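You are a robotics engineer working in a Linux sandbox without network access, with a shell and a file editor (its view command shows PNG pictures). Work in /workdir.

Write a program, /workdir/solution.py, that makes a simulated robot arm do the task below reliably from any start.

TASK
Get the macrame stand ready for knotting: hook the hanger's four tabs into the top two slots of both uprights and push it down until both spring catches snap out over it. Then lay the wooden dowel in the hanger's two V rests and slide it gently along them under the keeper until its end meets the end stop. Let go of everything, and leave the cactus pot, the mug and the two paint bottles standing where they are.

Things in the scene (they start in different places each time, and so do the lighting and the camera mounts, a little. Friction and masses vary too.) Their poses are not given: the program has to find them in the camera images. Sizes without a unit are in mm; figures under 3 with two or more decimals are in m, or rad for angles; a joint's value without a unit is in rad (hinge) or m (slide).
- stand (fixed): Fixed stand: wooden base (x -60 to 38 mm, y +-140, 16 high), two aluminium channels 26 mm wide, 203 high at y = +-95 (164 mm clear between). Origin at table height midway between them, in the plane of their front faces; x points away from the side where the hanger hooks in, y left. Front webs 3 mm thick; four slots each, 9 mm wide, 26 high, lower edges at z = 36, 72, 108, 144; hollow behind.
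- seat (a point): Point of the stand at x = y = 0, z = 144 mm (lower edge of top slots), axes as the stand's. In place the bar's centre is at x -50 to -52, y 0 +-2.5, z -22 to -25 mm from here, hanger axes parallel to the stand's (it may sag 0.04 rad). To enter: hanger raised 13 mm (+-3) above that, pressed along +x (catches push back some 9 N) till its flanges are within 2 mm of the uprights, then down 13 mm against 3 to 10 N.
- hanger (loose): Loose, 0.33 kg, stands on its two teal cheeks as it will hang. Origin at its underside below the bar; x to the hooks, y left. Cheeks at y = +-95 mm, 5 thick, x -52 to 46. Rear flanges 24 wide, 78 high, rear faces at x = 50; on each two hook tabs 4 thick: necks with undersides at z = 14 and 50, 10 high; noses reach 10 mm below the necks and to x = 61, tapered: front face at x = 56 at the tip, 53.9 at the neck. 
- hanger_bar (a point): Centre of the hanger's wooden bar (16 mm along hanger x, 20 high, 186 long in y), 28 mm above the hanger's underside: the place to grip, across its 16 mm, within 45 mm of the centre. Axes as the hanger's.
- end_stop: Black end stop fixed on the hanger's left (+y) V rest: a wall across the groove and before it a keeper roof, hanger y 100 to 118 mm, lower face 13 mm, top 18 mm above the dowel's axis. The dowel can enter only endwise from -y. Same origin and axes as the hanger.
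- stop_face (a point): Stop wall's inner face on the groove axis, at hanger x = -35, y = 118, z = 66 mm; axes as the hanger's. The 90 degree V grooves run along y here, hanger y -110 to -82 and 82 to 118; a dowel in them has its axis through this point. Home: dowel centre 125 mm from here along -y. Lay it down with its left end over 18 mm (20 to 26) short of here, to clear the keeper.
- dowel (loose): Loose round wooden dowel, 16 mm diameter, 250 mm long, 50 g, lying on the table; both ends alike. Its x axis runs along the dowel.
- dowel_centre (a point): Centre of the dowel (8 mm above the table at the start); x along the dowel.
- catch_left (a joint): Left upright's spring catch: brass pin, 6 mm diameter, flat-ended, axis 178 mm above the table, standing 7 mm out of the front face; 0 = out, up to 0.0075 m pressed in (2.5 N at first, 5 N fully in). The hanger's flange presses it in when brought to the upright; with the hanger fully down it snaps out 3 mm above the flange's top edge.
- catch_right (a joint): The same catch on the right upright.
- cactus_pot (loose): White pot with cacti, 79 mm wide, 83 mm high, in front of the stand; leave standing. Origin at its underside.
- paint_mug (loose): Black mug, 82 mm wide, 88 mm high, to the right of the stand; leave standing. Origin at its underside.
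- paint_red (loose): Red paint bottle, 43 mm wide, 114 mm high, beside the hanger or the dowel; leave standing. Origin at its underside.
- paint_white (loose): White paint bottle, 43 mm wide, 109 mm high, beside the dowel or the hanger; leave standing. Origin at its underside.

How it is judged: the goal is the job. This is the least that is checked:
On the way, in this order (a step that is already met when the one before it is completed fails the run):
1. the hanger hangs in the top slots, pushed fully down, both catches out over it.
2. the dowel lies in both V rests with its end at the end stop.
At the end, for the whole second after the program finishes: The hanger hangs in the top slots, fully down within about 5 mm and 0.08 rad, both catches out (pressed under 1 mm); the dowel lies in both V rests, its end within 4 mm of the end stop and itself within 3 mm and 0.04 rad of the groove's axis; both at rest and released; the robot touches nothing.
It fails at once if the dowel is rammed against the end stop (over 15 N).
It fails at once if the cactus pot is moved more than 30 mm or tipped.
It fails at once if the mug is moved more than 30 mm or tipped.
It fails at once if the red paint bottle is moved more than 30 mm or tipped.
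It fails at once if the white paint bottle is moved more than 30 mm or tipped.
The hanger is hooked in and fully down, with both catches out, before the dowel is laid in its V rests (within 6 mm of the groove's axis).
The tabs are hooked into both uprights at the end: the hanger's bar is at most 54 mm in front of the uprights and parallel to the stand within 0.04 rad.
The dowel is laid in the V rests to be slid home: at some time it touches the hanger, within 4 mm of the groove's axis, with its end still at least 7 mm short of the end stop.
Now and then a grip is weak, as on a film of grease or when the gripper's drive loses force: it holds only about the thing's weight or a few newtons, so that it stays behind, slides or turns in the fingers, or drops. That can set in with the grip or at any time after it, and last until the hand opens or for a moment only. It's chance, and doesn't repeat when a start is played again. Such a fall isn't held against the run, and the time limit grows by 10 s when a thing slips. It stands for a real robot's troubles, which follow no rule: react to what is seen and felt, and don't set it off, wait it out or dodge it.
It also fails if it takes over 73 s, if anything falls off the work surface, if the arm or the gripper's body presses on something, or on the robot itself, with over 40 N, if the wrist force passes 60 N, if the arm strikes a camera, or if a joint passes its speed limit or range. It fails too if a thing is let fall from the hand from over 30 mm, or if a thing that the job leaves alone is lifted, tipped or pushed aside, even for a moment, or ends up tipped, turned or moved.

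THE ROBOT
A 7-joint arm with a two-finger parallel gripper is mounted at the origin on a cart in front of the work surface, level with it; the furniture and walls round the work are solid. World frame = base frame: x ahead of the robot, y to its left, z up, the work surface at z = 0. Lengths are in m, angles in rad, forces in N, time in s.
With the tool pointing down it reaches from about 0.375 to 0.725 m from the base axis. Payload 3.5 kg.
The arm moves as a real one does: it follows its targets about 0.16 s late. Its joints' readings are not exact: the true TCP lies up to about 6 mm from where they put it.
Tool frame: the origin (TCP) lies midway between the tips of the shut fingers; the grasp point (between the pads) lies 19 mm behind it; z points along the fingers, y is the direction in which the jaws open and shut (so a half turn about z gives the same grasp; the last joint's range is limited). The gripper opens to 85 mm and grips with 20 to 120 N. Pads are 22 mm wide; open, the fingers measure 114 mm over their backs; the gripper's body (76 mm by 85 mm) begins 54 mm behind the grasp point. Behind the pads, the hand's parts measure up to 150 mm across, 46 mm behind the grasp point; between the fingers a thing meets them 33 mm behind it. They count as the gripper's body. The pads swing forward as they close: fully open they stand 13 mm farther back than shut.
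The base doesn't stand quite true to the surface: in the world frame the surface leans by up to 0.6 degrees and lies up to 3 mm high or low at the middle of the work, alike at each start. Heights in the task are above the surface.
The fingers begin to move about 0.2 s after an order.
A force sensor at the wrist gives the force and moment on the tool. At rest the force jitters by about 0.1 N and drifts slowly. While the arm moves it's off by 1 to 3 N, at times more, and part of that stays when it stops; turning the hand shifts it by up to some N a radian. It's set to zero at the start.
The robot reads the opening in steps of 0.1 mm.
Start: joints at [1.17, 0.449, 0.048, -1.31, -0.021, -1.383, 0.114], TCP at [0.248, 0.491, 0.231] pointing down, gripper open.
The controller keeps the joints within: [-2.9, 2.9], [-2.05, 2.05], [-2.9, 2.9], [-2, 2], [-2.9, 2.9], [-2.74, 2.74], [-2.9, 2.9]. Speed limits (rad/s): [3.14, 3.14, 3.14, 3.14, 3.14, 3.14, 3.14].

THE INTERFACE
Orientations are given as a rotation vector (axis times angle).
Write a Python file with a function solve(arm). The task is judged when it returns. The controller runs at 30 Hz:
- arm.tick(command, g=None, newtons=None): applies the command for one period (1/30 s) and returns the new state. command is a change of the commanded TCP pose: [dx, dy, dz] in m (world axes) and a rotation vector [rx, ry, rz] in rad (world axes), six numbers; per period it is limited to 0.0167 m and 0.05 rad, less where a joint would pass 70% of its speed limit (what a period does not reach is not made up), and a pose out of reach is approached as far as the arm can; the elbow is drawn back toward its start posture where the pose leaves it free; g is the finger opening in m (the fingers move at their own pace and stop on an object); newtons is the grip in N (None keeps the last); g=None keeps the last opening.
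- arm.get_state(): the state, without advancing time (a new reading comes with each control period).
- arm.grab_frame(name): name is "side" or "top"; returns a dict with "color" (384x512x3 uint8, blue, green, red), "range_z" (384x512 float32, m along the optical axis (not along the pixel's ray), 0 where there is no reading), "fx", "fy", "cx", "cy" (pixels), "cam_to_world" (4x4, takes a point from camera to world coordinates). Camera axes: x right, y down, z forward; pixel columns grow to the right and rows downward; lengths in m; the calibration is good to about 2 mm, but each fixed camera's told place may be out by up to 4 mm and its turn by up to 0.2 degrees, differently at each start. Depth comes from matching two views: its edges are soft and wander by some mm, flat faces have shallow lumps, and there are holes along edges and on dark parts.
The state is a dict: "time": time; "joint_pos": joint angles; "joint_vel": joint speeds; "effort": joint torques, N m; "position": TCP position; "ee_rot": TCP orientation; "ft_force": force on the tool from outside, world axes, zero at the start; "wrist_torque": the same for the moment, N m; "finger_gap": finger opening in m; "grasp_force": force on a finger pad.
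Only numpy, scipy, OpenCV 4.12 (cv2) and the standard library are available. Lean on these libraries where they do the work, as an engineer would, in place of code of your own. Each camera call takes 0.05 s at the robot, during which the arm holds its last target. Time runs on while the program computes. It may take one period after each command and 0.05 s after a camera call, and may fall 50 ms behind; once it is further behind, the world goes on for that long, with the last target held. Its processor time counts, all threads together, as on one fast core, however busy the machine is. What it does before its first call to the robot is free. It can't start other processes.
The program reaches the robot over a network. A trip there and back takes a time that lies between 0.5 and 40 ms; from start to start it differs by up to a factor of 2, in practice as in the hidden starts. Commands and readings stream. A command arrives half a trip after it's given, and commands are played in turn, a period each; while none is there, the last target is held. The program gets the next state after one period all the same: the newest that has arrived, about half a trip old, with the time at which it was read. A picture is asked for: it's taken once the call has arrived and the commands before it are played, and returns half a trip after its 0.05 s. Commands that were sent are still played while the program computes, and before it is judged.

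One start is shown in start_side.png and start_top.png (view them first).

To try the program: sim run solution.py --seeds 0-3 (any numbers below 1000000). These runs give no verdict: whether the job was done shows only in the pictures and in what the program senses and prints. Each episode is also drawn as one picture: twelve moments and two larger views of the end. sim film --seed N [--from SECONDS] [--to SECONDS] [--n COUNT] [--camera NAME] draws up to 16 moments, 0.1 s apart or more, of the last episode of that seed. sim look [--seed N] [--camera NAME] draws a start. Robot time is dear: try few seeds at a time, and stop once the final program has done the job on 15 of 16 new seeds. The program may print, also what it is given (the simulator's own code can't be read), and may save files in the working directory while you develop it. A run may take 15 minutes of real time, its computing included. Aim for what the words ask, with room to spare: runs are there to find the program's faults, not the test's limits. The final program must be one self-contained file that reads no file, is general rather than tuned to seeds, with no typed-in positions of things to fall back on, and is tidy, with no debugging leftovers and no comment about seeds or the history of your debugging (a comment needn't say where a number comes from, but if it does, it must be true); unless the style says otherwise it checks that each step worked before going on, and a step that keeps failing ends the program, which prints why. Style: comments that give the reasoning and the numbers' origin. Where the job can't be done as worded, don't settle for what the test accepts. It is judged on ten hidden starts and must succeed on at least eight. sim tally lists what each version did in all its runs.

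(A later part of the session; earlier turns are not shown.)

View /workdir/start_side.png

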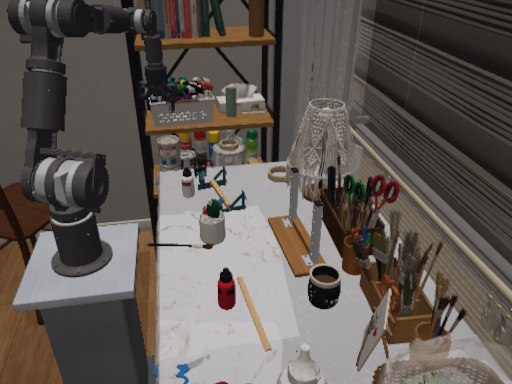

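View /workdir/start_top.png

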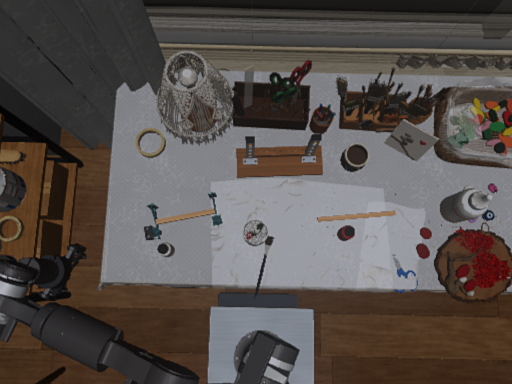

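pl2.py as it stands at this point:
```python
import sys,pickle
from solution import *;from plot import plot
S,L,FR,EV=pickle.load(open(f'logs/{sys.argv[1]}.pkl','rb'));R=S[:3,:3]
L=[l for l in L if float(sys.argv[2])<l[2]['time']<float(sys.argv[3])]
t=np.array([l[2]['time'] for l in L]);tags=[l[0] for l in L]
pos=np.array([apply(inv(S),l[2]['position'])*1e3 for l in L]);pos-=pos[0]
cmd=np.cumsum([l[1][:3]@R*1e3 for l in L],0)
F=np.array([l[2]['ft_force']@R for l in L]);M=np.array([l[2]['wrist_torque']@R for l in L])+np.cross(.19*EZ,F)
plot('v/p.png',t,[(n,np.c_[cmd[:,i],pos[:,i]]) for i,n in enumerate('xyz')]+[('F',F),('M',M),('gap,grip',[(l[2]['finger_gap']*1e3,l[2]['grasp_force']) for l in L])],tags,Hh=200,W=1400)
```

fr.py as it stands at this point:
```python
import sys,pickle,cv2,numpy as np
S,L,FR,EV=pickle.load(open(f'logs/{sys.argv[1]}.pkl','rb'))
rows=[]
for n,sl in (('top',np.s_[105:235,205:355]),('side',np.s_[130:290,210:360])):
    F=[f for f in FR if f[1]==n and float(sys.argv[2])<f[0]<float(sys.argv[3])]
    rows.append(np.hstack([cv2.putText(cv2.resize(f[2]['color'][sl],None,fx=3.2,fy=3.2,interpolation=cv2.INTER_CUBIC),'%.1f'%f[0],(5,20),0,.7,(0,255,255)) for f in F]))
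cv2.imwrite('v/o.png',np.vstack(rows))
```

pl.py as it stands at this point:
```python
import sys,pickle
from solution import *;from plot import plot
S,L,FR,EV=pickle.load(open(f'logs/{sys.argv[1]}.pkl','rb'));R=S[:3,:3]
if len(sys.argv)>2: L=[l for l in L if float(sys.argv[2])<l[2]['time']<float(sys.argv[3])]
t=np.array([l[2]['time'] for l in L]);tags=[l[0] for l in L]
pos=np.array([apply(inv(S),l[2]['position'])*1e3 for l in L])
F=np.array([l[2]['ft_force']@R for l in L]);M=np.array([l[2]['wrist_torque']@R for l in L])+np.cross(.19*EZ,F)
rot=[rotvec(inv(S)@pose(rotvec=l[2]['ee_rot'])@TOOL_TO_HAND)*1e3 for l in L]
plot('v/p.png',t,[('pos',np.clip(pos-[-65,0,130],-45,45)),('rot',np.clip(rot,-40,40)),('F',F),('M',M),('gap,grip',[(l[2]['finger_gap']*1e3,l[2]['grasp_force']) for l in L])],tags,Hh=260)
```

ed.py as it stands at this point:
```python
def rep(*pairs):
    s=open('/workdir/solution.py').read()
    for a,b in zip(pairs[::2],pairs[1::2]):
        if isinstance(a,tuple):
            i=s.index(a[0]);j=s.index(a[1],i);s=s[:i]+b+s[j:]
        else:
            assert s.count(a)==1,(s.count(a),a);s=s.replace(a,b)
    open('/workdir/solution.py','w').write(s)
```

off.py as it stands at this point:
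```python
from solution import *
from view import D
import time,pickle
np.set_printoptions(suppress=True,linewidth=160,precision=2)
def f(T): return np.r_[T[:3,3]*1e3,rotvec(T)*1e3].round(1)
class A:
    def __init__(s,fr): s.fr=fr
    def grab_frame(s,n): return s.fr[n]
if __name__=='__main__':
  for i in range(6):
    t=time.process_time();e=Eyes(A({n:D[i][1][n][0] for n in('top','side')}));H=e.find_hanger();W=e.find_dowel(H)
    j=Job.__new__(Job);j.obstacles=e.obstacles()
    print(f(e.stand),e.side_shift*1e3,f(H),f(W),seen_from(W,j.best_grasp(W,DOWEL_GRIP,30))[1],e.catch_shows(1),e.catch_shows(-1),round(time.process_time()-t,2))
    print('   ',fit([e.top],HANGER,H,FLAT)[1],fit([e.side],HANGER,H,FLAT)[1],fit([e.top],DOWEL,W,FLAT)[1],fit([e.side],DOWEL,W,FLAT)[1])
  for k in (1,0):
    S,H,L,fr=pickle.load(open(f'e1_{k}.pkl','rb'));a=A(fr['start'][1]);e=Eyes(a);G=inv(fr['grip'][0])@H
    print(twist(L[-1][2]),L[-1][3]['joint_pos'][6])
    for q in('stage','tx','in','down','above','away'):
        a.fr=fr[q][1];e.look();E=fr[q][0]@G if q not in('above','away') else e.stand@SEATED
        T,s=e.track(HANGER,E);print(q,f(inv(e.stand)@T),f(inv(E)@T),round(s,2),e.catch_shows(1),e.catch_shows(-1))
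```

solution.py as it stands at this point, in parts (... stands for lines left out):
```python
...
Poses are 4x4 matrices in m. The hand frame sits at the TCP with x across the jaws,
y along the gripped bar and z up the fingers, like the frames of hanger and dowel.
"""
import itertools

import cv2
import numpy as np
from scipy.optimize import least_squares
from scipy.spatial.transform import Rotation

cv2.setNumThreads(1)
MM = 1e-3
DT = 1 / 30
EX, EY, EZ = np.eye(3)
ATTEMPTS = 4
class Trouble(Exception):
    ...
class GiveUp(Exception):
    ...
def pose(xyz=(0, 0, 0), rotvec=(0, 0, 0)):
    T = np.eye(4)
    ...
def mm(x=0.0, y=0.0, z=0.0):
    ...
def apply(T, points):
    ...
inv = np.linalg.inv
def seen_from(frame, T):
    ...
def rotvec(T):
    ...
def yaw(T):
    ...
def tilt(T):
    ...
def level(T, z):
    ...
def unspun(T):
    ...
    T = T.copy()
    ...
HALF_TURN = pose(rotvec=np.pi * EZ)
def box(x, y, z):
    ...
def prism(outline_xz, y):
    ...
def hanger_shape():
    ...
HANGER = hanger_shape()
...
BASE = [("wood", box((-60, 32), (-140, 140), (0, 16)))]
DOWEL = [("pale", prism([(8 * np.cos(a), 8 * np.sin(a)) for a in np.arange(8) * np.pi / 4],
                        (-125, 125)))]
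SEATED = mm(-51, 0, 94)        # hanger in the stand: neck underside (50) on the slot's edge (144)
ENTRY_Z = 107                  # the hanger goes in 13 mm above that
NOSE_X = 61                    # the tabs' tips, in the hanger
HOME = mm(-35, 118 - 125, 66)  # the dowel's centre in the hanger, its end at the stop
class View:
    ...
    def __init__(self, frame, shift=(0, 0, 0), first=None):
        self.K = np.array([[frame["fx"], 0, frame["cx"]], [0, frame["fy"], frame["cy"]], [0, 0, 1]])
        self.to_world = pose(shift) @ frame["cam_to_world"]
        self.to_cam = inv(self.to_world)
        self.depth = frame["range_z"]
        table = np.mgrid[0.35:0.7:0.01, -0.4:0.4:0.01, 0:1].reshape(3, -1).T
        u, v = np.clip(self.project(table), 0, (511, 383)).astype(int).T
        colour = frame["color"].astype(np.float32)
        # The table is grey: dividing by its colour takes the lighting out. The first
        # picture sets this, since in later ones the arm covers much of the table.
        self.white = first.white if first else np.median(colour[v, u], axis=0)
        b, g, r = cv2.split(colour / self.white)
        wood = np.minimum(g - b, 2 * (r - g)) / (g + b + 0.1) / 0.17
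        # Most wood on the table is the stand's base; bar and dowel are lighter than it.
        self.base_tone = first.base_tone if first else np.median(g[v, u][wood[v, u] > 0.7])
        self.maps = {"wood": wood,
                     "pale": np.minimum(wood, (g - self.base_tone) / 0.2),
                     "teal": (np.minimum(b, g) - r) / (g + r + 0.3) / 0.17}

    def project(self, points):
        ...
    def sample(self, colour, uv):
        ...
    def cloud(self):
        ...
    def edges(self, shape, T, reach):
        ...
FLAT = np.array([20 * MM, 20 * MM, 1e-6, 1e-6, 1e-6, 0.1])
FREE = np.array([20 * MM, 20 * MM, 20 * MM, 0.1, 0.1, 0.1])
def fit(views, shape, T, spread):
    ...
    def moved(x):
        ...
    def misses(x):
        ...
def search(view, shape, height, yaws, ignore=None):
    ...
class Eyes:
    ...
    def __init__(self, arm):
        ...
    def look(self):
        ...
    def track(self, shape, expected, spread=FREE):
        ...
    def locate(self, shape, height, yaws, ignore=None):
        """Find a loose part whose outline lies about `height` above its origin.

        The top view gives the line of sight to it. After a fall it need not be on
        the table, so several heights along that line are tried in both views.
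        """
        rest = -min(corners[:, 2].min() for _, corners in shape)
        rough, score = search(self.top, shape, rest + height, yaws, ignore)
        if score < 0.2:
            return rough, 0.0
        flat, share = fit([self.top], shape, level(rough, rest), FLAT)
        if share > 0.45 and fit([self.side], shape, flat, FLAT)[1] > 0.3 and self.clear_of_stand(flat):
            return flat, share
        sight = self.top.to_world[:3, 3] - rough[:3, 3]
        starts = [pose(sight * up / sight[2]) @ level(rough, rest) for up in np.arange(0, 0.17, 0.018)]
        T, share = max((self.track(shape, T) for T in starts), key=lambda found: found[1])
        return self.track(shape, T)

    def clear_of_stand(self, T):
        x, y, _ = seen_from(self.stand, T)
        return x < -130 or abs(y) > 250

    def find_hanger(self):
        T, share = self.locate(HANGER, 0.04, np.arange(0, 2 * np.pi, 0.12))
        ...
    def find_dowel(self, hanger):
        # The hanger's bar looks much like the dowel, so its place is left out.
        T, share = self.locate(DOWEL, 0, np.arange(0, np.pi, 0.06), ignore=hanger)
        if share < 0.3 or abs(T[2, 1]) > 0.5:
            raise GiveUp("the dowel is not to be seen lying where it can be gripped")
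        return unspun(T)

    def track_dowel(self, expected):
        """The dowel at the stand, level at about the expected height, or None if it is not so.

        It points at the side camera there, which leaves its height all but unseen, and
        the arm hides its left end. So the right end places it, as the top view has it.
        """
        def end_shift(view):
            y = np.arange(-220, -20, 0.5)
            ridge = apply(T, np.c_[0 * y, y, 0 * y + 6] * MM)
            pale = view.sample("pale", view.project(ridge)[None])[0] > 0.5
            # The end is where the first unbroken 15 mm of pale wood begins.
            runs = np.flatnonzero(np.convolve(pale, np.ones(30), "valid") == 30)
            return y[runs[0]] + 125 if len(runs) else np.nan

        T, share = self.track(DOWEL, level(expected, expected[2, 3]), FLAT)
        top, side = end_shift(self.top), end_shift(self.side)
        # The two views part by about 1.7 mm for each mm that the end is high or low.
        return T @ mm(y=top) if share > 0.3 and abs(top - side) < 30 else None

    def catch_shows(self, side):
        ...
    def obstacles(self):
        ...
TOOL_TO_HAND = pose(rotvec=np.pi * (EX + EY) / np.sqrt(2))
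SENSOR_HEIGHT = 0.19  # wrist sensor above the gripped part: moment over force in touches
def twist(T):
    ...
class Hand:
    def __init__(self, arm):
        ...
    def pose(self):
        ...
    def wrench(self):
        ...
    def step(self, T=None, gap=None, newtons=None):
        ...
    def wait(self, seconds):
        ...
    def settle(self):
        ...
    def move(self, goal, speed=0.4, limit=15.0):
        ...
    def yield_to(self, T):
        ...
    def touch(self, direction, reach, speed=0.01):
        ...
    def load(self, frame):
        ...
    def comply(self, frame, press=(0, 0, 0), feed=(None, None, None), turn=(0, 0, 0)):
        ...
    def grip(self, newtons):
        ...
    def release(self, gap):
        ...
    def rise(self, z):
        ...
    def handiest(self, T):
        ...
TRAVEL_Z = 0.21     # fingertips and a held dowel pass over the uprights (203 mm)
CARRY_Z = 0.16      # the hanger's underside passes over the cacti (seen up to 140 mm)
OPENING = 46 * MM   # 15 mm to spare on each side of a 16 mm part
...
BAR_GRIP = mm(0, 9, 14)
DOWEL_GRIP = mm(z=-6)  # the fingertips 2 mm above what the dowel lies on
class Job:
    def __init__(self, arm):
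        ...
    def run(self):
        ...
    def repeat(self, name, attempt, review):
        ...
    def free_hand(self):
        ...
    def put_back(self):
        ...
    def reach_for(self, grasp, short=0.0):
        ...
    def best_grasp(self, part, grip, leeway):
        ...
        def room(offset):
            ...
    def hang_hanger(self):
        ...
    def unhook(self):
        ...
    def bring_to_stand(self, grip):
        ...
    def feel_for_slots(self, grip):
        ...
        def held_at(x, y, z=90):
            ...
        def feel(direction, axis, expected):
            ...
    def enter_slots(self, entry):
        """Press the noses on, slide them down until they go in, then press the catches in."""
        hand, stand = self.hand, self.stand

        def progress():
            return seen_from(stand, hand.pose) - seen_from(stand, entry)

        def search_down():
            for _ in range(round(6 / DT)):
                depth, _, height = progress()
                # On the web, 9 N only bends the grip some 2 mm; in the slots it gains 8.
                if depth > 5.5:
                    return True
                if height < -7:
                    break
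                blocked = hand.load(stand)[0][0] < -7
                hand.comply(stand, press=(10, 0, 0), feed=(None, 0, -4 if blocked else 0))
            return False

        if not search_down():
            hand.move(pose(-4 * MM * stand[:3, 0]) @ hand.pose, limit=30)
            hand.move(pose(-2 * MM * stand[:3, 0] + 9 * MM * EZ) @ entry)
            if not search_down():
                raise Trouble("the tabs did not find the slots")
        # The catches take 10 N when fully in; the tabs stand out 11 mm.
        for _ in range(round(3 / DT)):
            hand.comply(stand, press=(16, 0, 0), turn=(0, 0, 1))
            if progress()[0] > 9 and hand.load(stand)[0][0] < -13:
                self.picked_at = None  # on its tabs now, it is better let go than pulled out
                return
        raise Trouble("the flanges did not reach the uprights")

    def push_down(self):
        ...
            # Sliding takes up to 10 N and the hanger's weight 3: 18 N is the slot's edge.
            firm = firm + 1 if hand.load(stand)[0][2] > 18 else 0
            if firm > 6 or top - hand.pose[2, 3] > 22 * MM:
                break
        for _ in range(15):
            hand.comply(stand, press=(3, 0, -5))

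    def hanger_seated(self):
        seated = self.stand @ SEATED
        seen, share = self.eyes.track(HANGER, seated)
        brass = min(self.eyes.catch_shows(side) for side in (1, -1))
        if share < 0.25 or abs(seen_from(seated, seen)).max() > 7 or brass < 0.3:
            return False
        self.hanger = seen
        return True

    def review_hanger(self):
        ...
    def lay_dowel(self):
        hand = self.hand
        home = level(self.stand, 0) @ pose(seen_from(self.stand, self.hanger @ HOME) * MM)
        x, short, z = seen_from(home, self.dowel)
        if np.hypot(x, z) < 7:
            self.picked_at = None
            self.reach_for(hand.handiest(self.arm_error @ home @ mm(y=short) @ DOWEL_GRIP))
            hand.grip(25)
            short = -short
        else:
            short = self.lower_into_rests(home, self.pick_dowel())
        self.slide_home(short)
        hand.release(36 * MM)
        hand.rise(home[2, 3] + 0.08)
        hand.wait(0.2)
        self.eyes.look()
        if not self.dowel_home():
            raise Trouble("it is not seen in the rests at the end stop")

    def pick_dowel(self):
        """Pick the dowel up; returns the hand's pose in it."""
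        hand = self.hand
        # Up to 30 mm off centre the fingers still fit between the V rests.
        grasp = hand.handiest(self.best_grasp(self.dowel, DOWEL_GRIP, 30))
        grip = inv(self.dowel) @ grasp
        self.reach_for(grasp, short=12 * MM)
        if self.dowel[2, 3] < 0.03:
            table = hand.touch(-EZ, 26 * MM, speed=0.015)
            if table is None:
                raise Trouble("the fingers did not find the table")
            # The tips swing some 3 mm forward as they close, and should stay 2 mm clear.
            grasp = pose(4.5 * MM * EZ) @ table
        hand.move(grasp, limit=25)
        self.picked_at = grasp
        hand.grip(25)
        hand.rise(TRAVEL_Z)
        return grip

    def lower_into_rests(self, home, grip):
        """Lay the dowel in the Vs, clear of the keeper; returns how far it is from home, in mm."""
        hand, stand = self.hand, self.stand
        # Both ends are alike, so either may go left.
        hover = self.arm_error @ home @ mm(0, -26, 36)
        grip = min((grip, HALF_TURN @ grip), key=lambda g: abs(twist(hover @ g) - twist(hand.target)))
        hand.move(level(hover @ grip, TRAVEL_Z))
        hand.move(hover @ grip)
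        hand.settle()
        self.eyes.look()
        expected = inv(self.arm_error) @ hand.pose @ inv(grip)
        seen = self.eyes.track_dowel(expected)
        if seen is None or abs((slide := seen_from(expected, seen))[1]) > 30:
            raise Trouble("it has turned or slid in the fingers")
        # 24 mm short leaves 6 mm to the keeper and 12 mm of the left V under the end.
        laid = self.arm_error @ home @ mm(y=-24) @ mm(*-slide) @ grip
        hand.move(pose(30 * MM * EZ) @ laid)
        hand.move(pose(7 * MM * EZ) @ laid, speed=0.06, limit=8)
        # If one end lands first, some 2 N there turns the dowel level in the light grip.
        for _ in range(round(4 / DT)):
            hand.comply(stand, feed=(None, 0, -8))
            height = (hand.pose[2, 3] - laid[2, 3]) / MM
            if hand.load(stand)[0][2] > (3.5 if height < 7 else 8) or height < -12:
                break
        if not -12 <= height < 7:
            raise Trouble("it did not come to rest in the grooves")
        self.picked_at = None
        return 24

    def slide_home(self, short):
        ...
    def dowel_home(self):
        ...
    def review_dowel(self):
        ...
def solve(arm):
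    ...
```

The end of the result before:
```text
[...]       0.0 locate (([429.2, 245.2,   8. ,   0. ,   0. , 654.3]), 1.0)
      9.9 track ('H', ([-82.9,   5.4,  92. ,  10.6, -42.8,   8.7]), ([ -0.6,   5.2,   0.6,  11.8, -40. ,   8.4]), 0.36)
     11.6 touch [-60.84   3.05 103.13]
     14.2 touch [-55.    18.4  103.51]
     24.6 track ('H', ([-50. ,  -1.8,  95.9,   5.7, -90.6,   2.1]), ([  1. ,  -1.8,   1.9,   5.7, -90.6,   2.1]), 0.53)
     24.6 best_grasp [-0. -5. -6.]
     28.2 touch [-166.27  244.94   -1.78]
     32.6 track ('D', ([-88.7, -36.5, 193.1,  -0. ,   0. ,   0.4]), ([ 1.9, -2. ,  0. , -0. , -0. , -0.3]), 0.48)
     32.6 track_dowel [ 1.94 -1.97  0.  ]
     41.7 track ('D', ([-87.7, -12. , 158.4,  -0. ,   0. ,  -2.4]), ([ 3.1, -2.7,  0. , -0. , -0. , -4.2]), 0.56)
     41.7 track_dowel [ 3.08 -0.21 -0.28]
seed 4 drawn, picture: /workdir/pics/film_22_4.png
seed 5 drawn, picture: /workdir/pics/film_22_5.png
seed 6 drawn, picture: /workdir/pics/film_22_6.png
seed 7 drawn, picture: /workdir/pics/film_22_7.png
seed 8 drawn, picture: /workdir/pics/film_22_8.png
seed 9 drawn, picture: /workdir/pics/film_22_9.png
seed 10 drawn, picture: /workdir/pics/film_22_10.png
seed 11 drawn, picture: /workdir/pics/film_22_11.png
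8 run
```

```bash
cd /workdir; python3 pl2.py 2c1a49 12 21; cp v/p.png v/p1.png; python3 fr.py 802cf2 20 60; cp v/o.png v/o1.png; python3 pl.py 802cf2 26 42
python3 - <<'E'
import pickle,cv2,numpy as np
o=[]
for n in('802cf2','a7bcf5','2c1a49'):
    S,L,FR,EV=pickle.load(open(f'logs/{n}.pkl','rb'))
    o.append(np.hstack([cv2.resize(FR[0][2]['color'][100:300,110:440],None,fx=2.5,fy=2.5),cv2.resize(FR[1][2]['color'][150:350,140:370],None,fx=2.5,fy=2.5)]))
cv2.imwrite('v/o.png',np.vstack(o))
E
```

View /workdir/v/p1.png

View /workdir/v/p.png

View /workdir/v/o.png

View /workdir/v/o1.png

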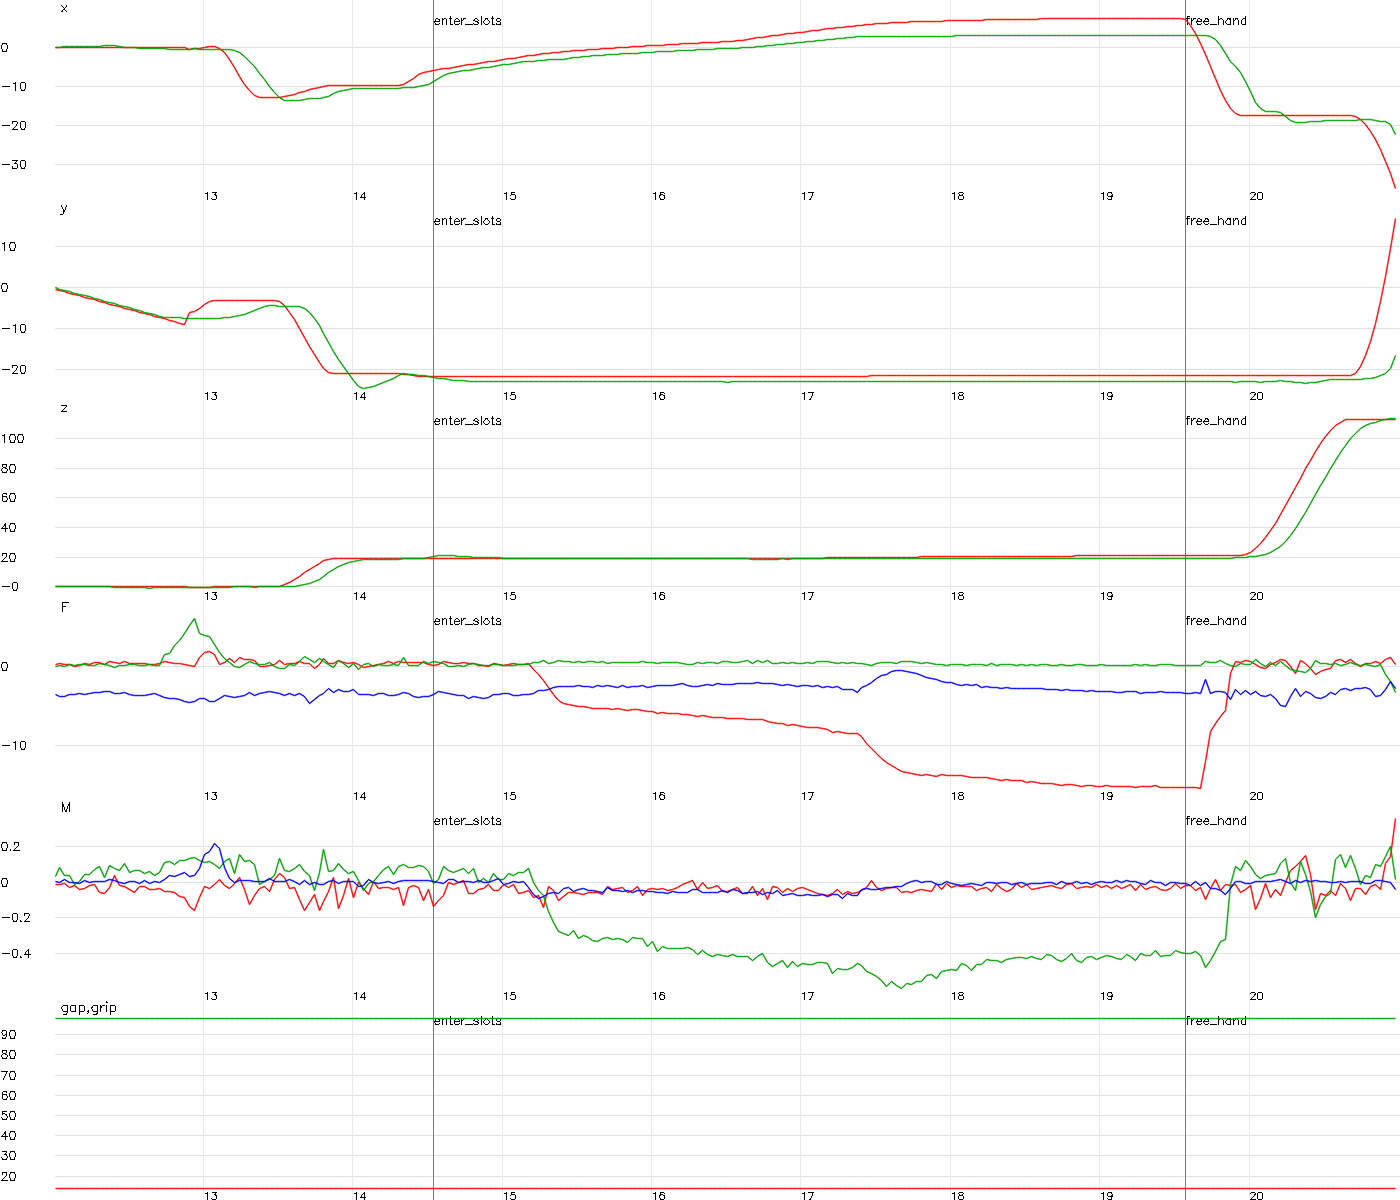

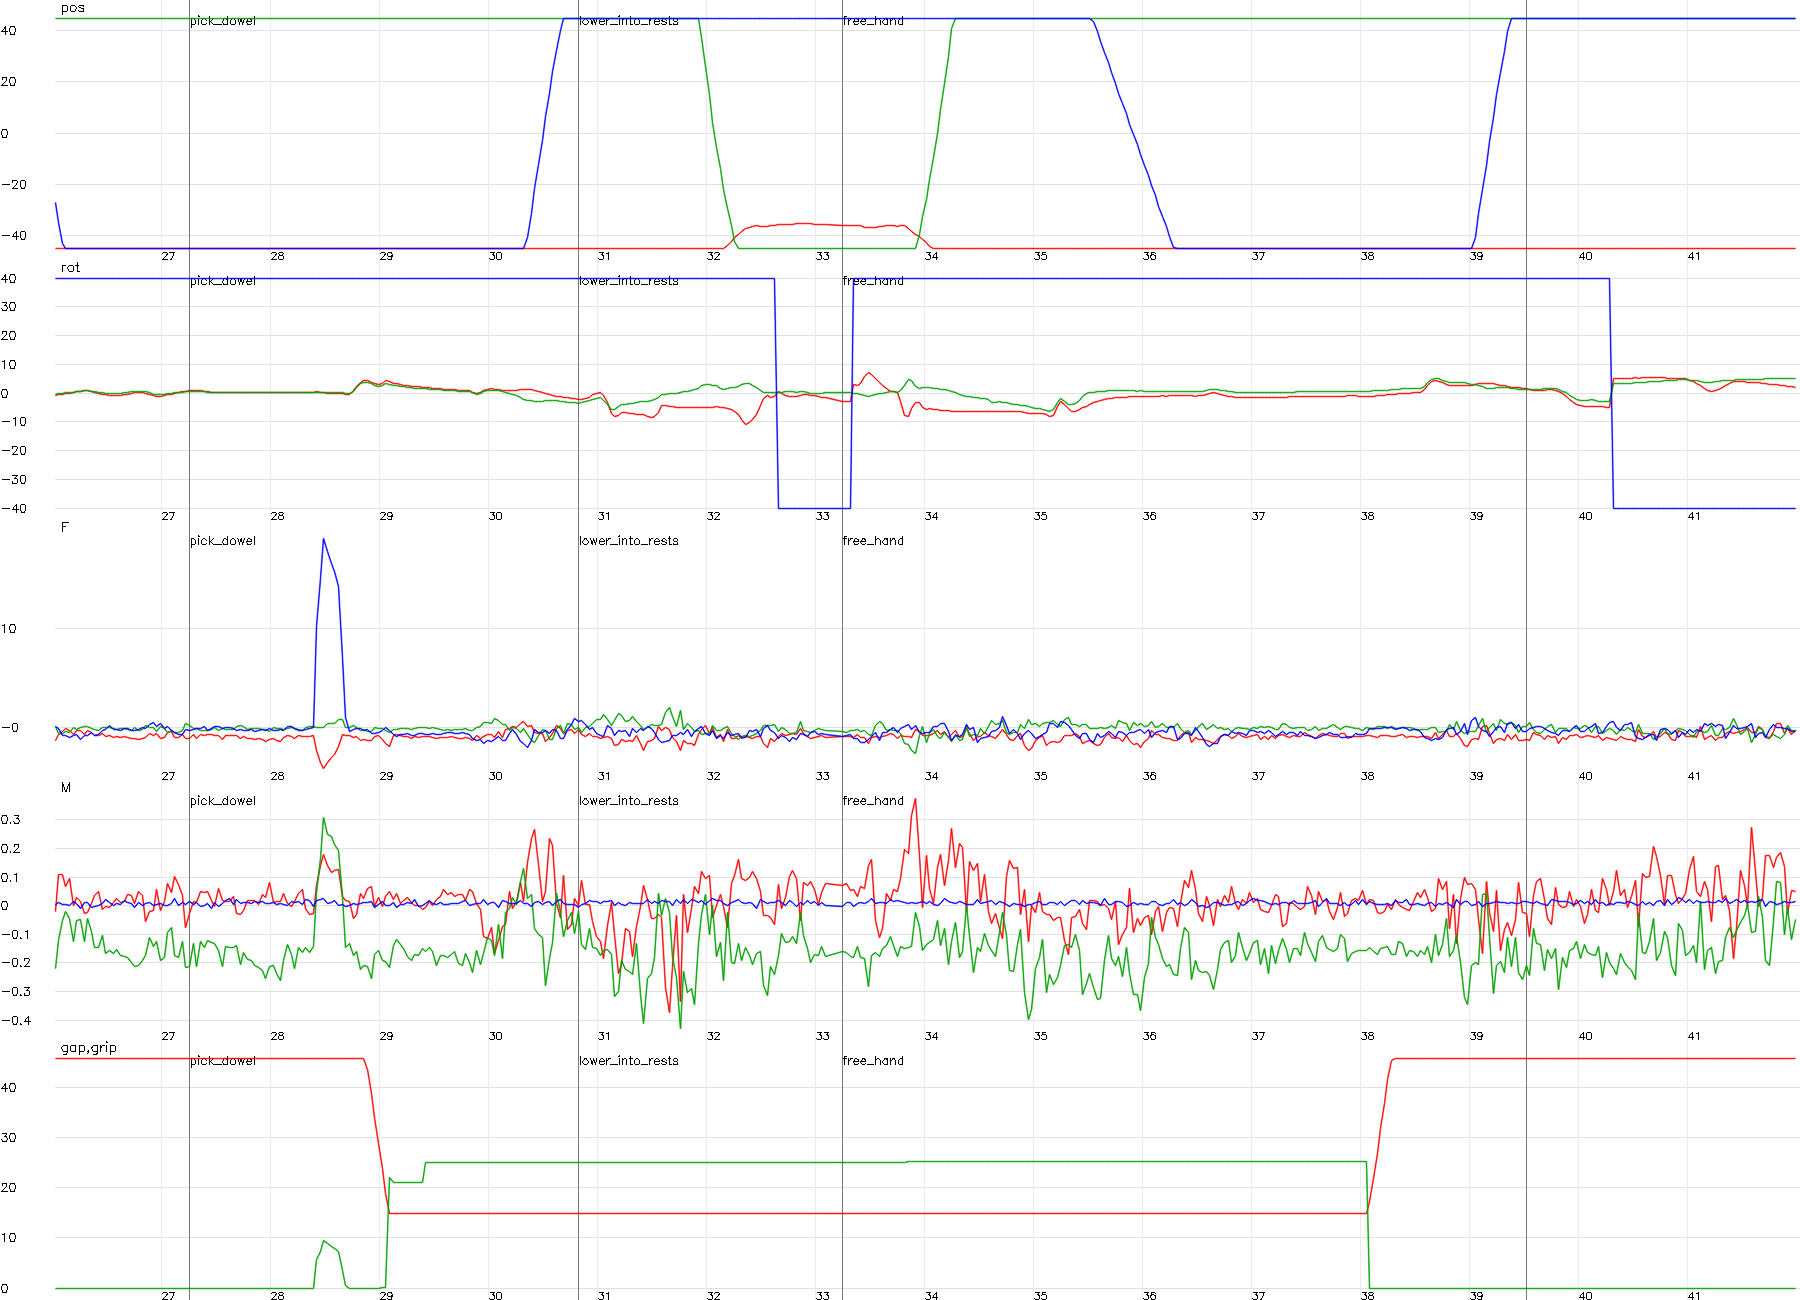

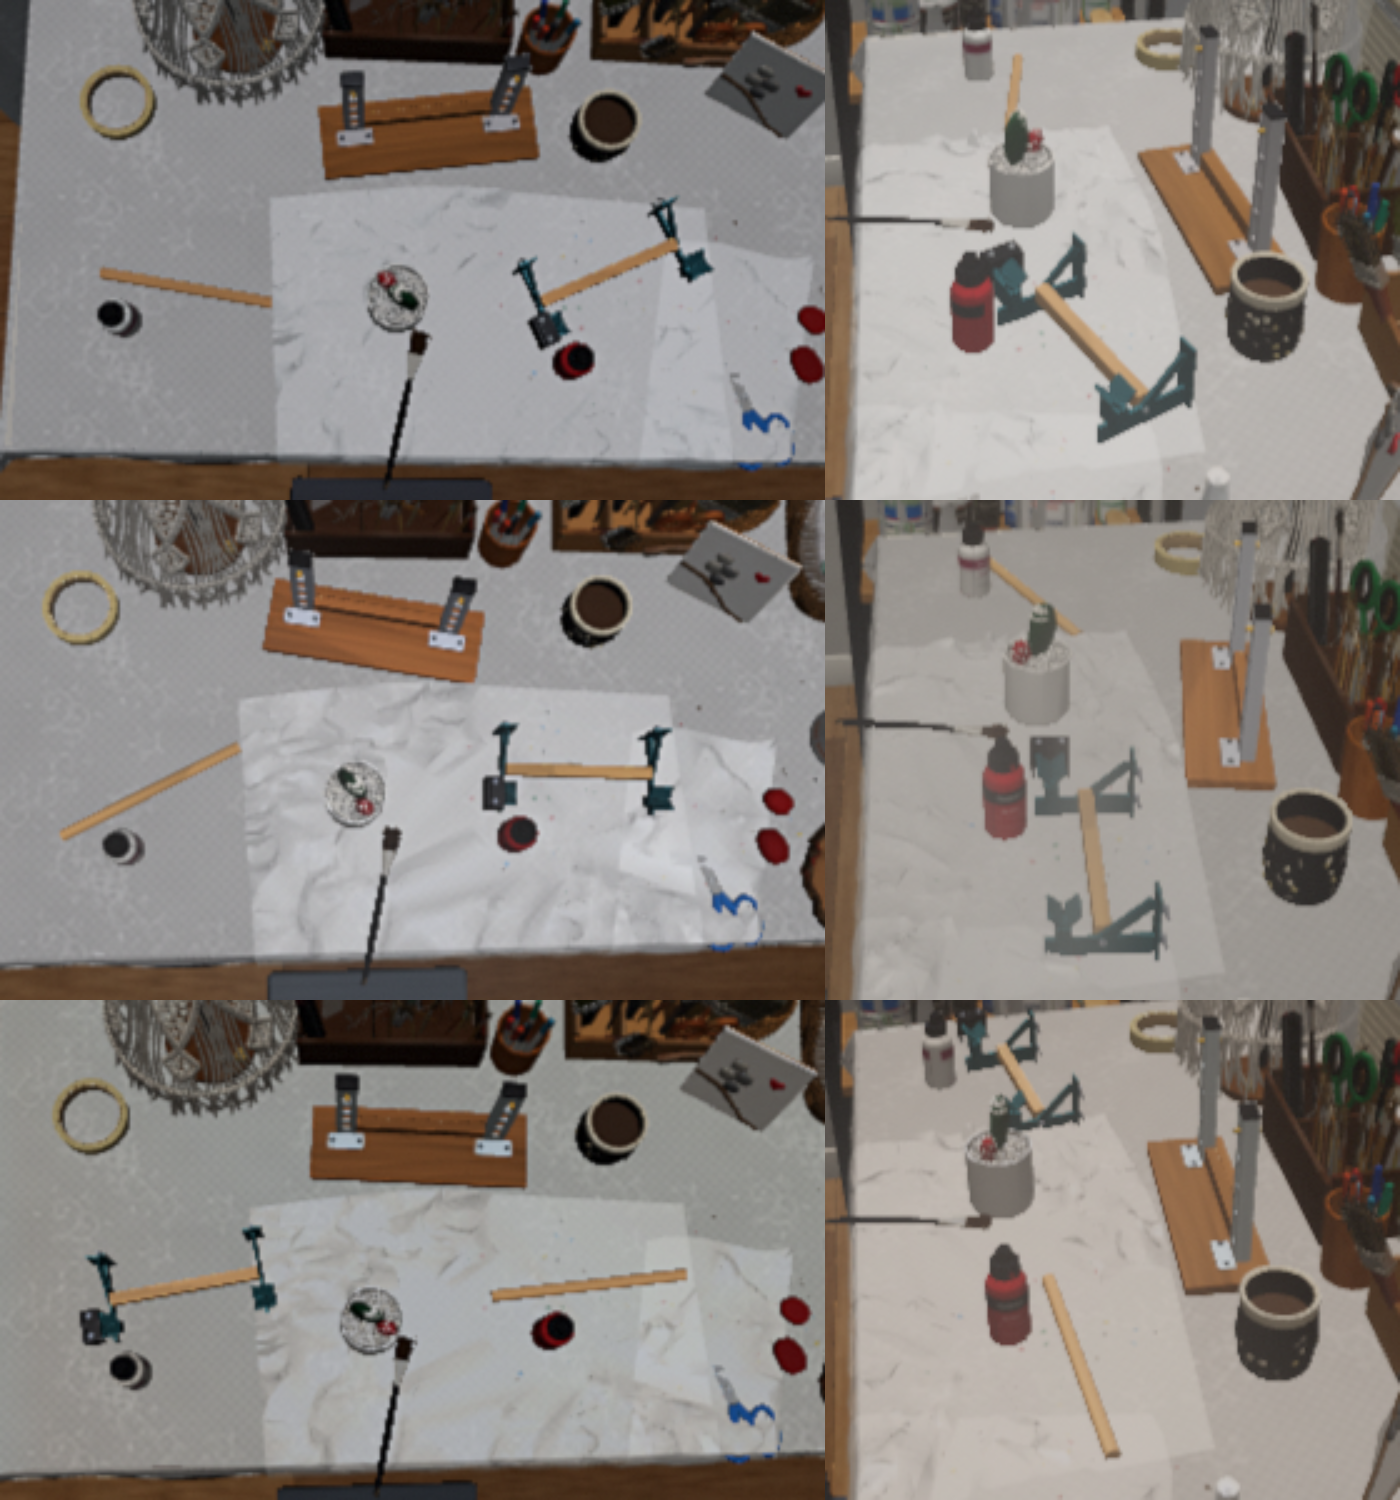

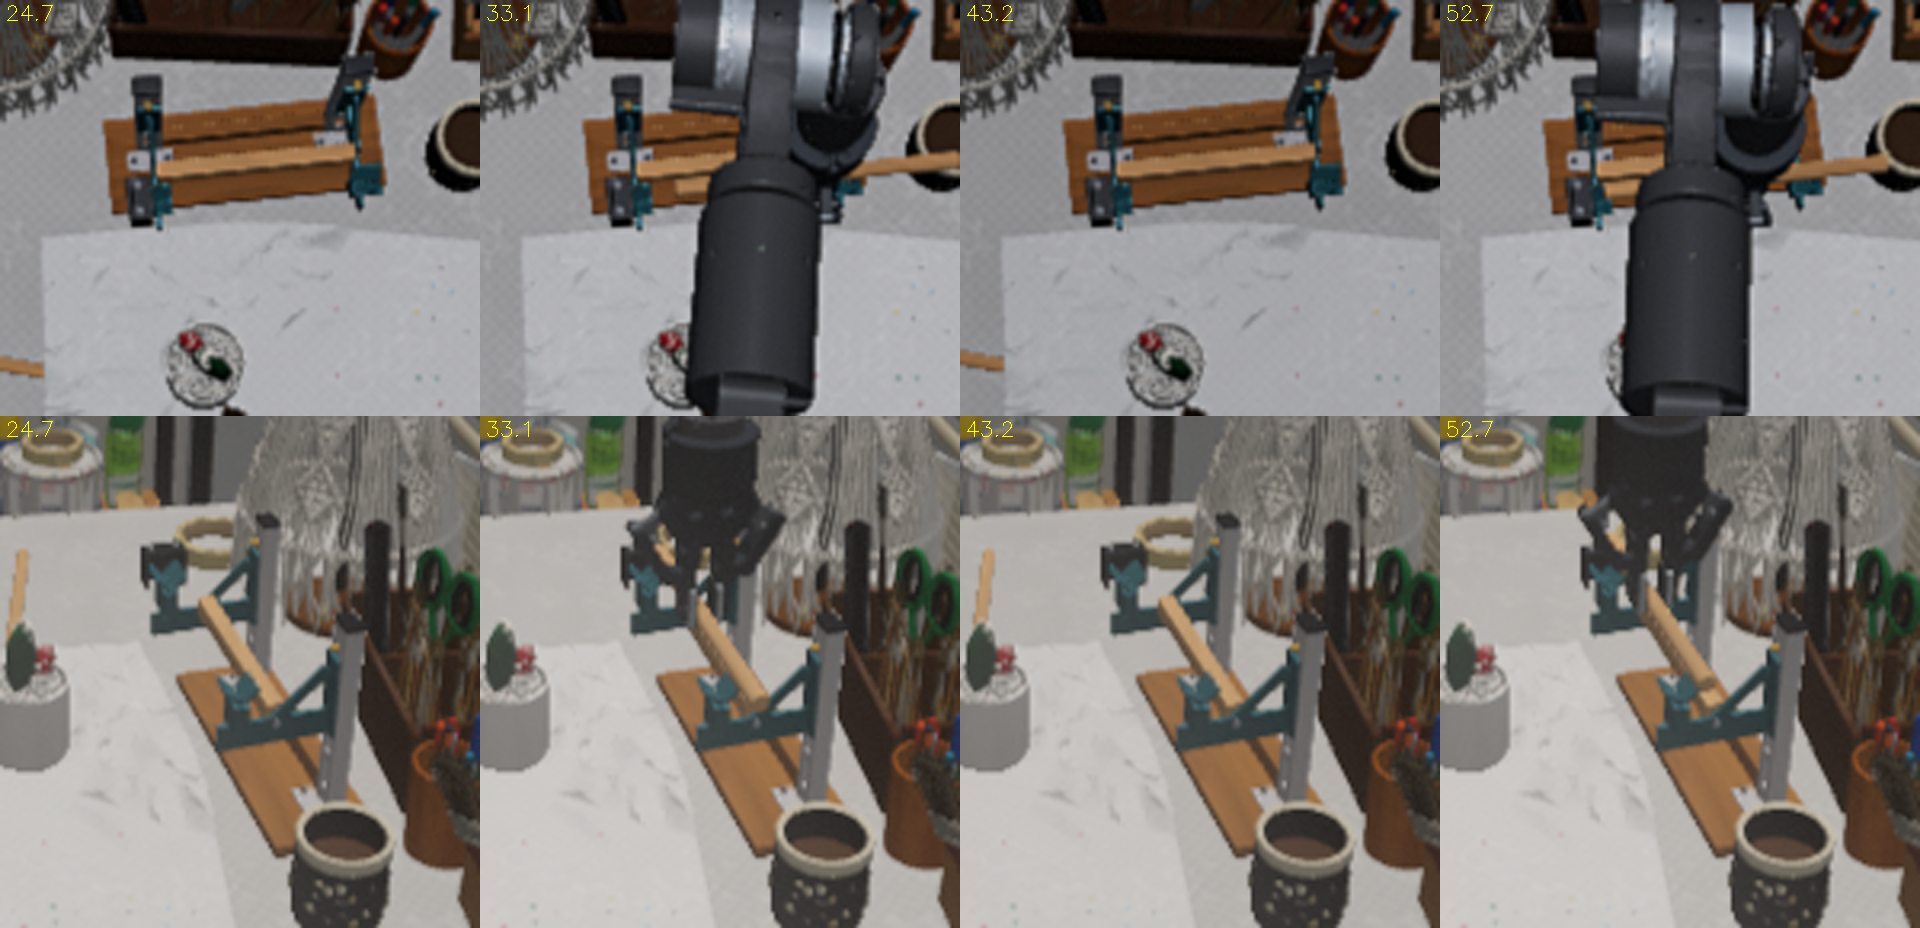

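```bash
cd /workdir; python3 - <<'E'
from ed import rep
rep(('        # The table is grey','        wood = np'),'''        # The table is grey and the darkest things on it are black: scaling between the two
        # takes out lighting and haze. The first picture sets this, since in later ones
        # the arm covers much of the table.
        self.white = first.white if first else np.median(colour[v, u], axis=0)
        self.black = first.black if first else np.percentile(colour[v, u].mean(1), 1)
        b, g, r = cv2.split(((colour - self.black) / (self.white - self.black)).clip(0).astype(np.float32))
''',
'(g + b + 0.1) / 0.17','(g + b + 0.2) / 0.17','(g + r + 0.3) / 0.17','(g + r + 0.45) / 0.17',
('        if share > 0.45 and fit(','    def clear_of_stand'),'''        if share > 0.45 and self.clear_of_stand(flat) and fit([self.side], shape, flat, FLAT)[1] > 0.3:
            return flat, share
        sight = self.top.to_world[:3, 3] - rough[:3, 3]
        starts = [pose(sight * up / sight[2]) @ level(rough, rest) for up in np.arange(0, 0.17, 0.024)]
        T, both = max((self.track(shape, T) for T in starts), key=lambda found: found[1])
        if abs(T[2, 3] - rest) < 6 * MM and abs(T[2, 1]) < 0.04 and share > 0.45:
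            return flat, share
        return T, both

''',
('        return unspun(T)\n','    def track_dowel'),'''        T = unspun(T)
        # A fold of cloth may hide one end, and the fit may have taken its edge for the end.
        # The true end is the one with the lower ground beyond it.
        shown = self.pale_stretch(self.top, T)
        if len(shown) and np.ptp(shown) < 240:
            ground = apply(inv(T), self.top.cloud()) / MM
            ground = ground[abs(ground[:, 0]) < 20]
            right, left = (np.median(np.r_[ground[abs(ground[:, 1] - y) < 12, 2], 0])
                           for y in (shown[0] - 15, shown[-1] + 15))
            T = T @ mm(y=shown[0] + 125 if right < left else shown[-1] - 125)
        return T

    @staticmethod
    def pale_stretch(view, T):
        """Where along a dowel at T (y, in mm) a view shows 15 mm or more of unbroken pale wood."""
        y = np.arange(-200, 200, 0.5)
        ridge = apply(T, np.c_[0 * y, y, 0 * y + 6] * MM)
        pale = view.sample("pale", view.project(ridge)[None])[0] > 0.5
        return y[binary_opening(pale, np.ones(30))]

''',
('        def end_shift','        T, share = self.track(DOWEL, level'),'',
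'''        top, side = end_shift(self.top), end_shift(self.side)
''','''        top, side = (np.r_[self.pale_stretch(view, T), np.nan][0] + 125 for view in (self.top, self.side))
''',
'from scipy.optimize','from scipy.ndimage import binary_opening\nfrom scipy.optimize',
# entering
'''                blocked = hand.load(stand)[0][0] < -7
                hand.comply(stand, press=(10, 0, 0), feed=(None, 0, -4 if blocked else 0))
''','''                blocked = hand.load(stand)[0][0] < -7.5
                hand.comply(stand, press=(10, 0, 0), feed=(None, 0, -4) if blocked else (7, 0, 0))
''',
'9 N only bends the grip some 2 mm; in the slots it gains 8.','10 N only bends the grip some 2 mm; in the slots it gains 8.',
('        # The catches take 10 N','    def hanger_seated'),'''        # The catches take 10 N at most, so more means that the flanges bear on the uprights;
        # both of them, if there is little moment and the hand has hardly had to turn.
        for _ in range(round(3 / DT)):
            hand.comply(stand, press=(16, 0, 0), turn=(0, 0, 1))
            force, moment = hand.load(stand)
            askew = abs(rotvec(inv(entry) @ hand.pose)[2])
            if force[0] < -13 and abs(moment[2]) < 0.5 and askew < 0.035 and progress()[0] > 7:
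                return
        raise Trouble("the flanges did not reach the uprights")

    def push_down(self):
        """Down to a hard stop, still pressing in, and letting both sides come level."""
        hand, stand = self.hand, self.stand
        top = hand.pose[2, 3]
        firm = 0
        for _ in range(round(5 / DT)):
            hand.comply(stand, press=(11, 0, -22), turn=(1, 0, 1))
            # Sliding takes up to 10 N and the hanger's weight 3: 18 N is the slot's edge.
            firm = firm + 1 if hand.load(stand)[0][2] > 18 else 0
            # Twice the 13 mm: by then a bar that slides in the fingers is at the pads' end.
            if firm > 4 or top - hand.pose[2, 3] > 26 * MM:
                break
        for _ in range(15):
            hand.comply(stand, press=(3, 0, -5))
        # Above z = 104 the noses are not behind the web, and the catches would throw it out.
        self.eyes.look()
        seen, share = self.eyes.track(HANGER, stand @ SEATED @ mm(z=4))
        if share < 0.2 or seen_from(stand, seen)[2] > 103:
            raise Trouble("it did not go down")
        self.picked_at = None

''',
# dowel planning
('        # Up to 30 mm off centre','        self.reach_for(grasp, short'),'''        grasp = self.best_grasp(self.dowel, DOWEL_GRIP, 30)

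        def effort(option):
            # Least turning, within the last joint's range. Laid down, the dowel's centre is
            # 31 mm right of the hanger's, so a grip far toward that side would crowd the V.
            G, grip = option
            start, pick, place = twist(hand.target), twist(G), twist(home @ grip)
            return (abs(pick - start) + abs(place - pick)
                    + 10 * (abs(pick) > 2.65) + 10 * (grip[1, 3] < -18 * MM))

        # The hand may be either way round, and either end of the dowel may go left.
        grasp, grip = min(((G, inv(D) @ G) for G in (grasp, grasp @ HALF_TURN)
                           for D in (self.dowel, self.dowel @ HALF_TURN)), key=effort)
''',
'def pick_dowel(self):','def pick_dowel(self, home):','self.pick_dowel())','self.pick_dowel(home))',
('        # Both ends are alike','        hand.move(hover @ grip)'),'''        hover = self.arm_error @ home @ mm(0, -26, 36)
        above = level(hover @ grip, TRAVEL_Z)
        if abs(twist(above) - twist(hand.target)) > 2:
            # A long turn is made well clear of the uprights.
            hand.move(pose(0.75 * (hand.target - above)[:3, 3]) @ above)
        hand.move(above)
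''',
('        if seen is None or abs((slide','        hand.move(pose(30 * MM'),'''        if seen is None:
            raise Trouble("it has turned in the fingers")
        grip = mm(*-seen_from(expected, seen)) @ grip
        # The fingers, 11 mm to each side, must stay between the Vs at +-82 mm all the way.
        if not -35 * MM < grip[1, 3] < 70 * MM:
            raise Trouble("it is held too far from its centre")
        # 24 mm short leaves 6 mm to the keeper and 12 mm of the left V under the end.
        laid = self.arm_error @ home @ mm(y=-24) @ grip
''')
E
cat > off3.py <<'E'
from off import *
import glob
for n in sorted(glob.glob('logs/*.pkl')):
    S,L,FR,EV=pickle.load(open(n,'rb'))
    P=[(FR[i][0],{FR[i][1]:FR[i][2],FR[i+1][1]:FR[i+1][2]}) for i in range(0,len(FR)-1,2)]
    a=A(P[0][1]);e=Eyes(a);H=e.find_hanger();W=e.find_dowel(H)
    print(n,round(e.top.black),round(e.side.black),f(e.stand)-f(S),e.side_shift*1e3,f(H),f(W)[:2],np.ptp(e.pale_stretch(e.top,W)),np.array([fit([v],HANGER,H,FLAT)[1] for v in(e.top,e.side)]))
    a.fr=P[1][1];e.look();T,s=e.track(HANGER,S@mm(-76,0,93));o=[f(inv(S)@T),round(float(s),2)]
    for t,fr in P[2:]:
        a.fr=fr;e.look();T,s=e.track(HANGER,S@SEATED)
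        if 22<t<28: o+=[f(inv(S)@T),round(float(s),2),np.array([e.catch_shows(1),e.catch_shows(-1)])]
    d=e.track_dowel(S@mm(-88,-8,159))
    g=np.array([(l[2]['grasp_force'],l[2]['finger_gap']) for l in L]);
    print('     ',*o,None if d is None else seen_from(S,d),'weak',((g[:,0]<15)&(g[:,1]<.0165)).sum())
E
python3 off3.py
```

```text
logs/2c1a49.pkl 13 50 [-0.1 -0.1  0.   0.   0.   0.1] [-1.52 -3.4   0.  ] [438.9 250.4   0.    0.   -0.  157.3] [ 429.1 -259.3] 247.5 [0.62 0.44]
      [-75.4  -1.8  95.3  -6.8 -58.9  -3.1] 0.34 [-34.1  26.9  62.4  -3.   19.1  17.1] 0.02 [2.01 1.86] None weak 0
logs/3d403f.pkl 9 15 [0.  0.  0.  0.  0.  0.2] [-4.9   5.84  0.  ] [ 419.1 -274.4    0.    -0.    -0.  -440.8] [440.8 292.3] 250.0 [0.63 0.58]
      [-78.3   2.4  91.3   2.6 -34.9   2. ] 0.37 [-50.7  -1.4  94.4   3.8 -64.3  -0.4] 0.58 [1.66 1.68] [-88.38  -8.26 159.  ] weak 1
logs/5b2580.pkl 20 13 [-0.1  0.   0.   0.   0.  -0.1] [ 7.91 -1.73  0.  ] [443.8 292.8   0.    0.   -0.  229. ] [ 450.7 -255.4] 248.0 [0.61 0.57]
      [-72.6  -0.   93.3  -2.9 -30.9  -7.9] 0.41 [-49.1  -1.3  95.2   0.7 -66.9  -1.2] 0.51 [2.35 2.38] [-88.11  -8.31 159.  ] weak 0
logs/5d7629.pkl 9 47 [0. 0. 0. 0. 0. 0.] [-2.32  4.47  0.  ] [ 433.4 -266.8   -0.    -0.    -0.  -289.2] [442.3 285.7] 248.0 [0.59 0.6 ]
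      [-78.5   2.5  91.3   6.4 -53.8  -2.7] 0.37 [-49.6   0.   94.6   8.6 -89.    1.7] 0.57 [1.37 1.83] [-88.72  -6.91 159.  ] weak 1
logs/7c5454.pkl 14 54 [-0.1  0.   0.   0.   0.   0.1] [-7.12 -9.33  0.  ] [ 432.3 -259.2   -0.    -0.    -0.   374.3] [429.2 245.3] 249.0 [0.55 0.53]
      [-82.1   5.5  91.6  11.8 -39.8   4.8] 0.39 [-50.   -1.8  95.    6.7 -75.2   3.8] 0.57 [1.78 2.32] [-87.46  -9.41 159.  ] weak 1
logs/802cf2.pkl 14 50 [-0.1  0.   0.   0.   0.  -0.2] [8.69 1.92 0.  ] [ 449.8 -256.4    0.    -0.    -0.   413.9] [425.9 265.1] 223.5 [0.55 0.48]
      [-73.6   8.2  95.    2.  -30.6   8.4] 0.39 [-51.   -0.7  98.6   5.3 -89.2   0.9] 0.57 [1.53 1.98] [-88.76  -7.92 159.  ] weak 1
logs/9a869d.pkl 17 16 [-0.1 -0.1  0.   0.   0.   0.8] [ 1.91 -8.63  0.  ] [451.6 274.1   0.    0.   -0.  436.6] [ 440.9 -271.9] 249.5 [0.58 0.49]
      [-73.9   1.2  93.9   8.8 -49.4   4.3] 0.37 [-51.   -1.2  95.8  13.2 -75.8   0.6] 0.51 [1.83 1.88] [-90.04  -9.28 159.  ] weak 0
logs/a7bcf5.pkl 31 46 [-0.2  0.1  0.   0.   0.  -0.3] [ 1.33 -8.49  0.  ] [ 434.  -256.1   -0.    -0.    -0.   -61.4] [426.5 286.5] 250.5 [0.56 0.43]
      [-77.5   6.3  93.1  33.7 -31.4   3.4] 0.39 [-50.1  -0.7  95.6  11.8 -73.2   2.9] 0.62 [2.36 2.27] [-89.25  -7.47 159.  ] weak 1
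logs/b2d0e8.pkl 14 10 [-0.1  0.1  0.   0.   0.   0.2] [ 1.28 -3.6   0.  ] [ 423.7  256.4    0.     0.    -0.  -138. ] [ 449.7 -284.4] 248.0 [0.63 0.53]
      [-77.   -3.3  95.   -1.2 -36.4  -0.9] 0.41 [-50.8  -3.   96.8   3.3 -70.    4.4] 0.5 [2.16 2.6 ] [-89.36 -10.14 159.  ] weak 0
logs/bd0cf8.pkl 35 10 [-0.4 -0.1  0.   0.   0.   0. ] [-5.01 -8.26  0.  ] [ 448.4 -289.8    0.    -0.    -0.  -148.1] [433.2 286.9] 249.5 [0.57 0.63]
      [-76.1   3.6  87.9  -3.6 -57.5   6.8] 0.4 [-51.7  -0.6  95.1   8.8 -63.9  -3.6] 0.59 [1.23 1.27] [-89.59  -8.31 159.  ] weak 17
logs/d5d1e9.pkl 14 12 [0. 0. 0. 0. 0. 0.] [3.01 0.71 0.  ] [ 421.3  266.7    0.     0.    -0.  -101.7] [ 437.6 -282.1] 249.5 [0.63 0.52]
      [-74.1  -2.3  94.5 -11.6 -34.6  -8.6] 0.41 [-50.   -0.5  95.7  -2.7 -45.4  -4.1] 0.6 [1.96 1.86] [-87.2  -7.8 159. ] weak 0
logs/e2e6e3.pkl 11 25 [0.  0.  0.  0.  0.  0.2] [ 2.48 -4.62  0.  ] [ 454.  -272.9    0.    -0.    -0.    25. ] [448.9 258.8] 249.0 [0.56 0.57]
      [-77.7   5.5  93.    0.4 -33.7   2.8] 0.4 [-51.2   0.2  95.6   1.6 -60.9  -5.3] 0.61 [2.44 2.22] [-89.6   -6.46 159.  ] weak 0
```

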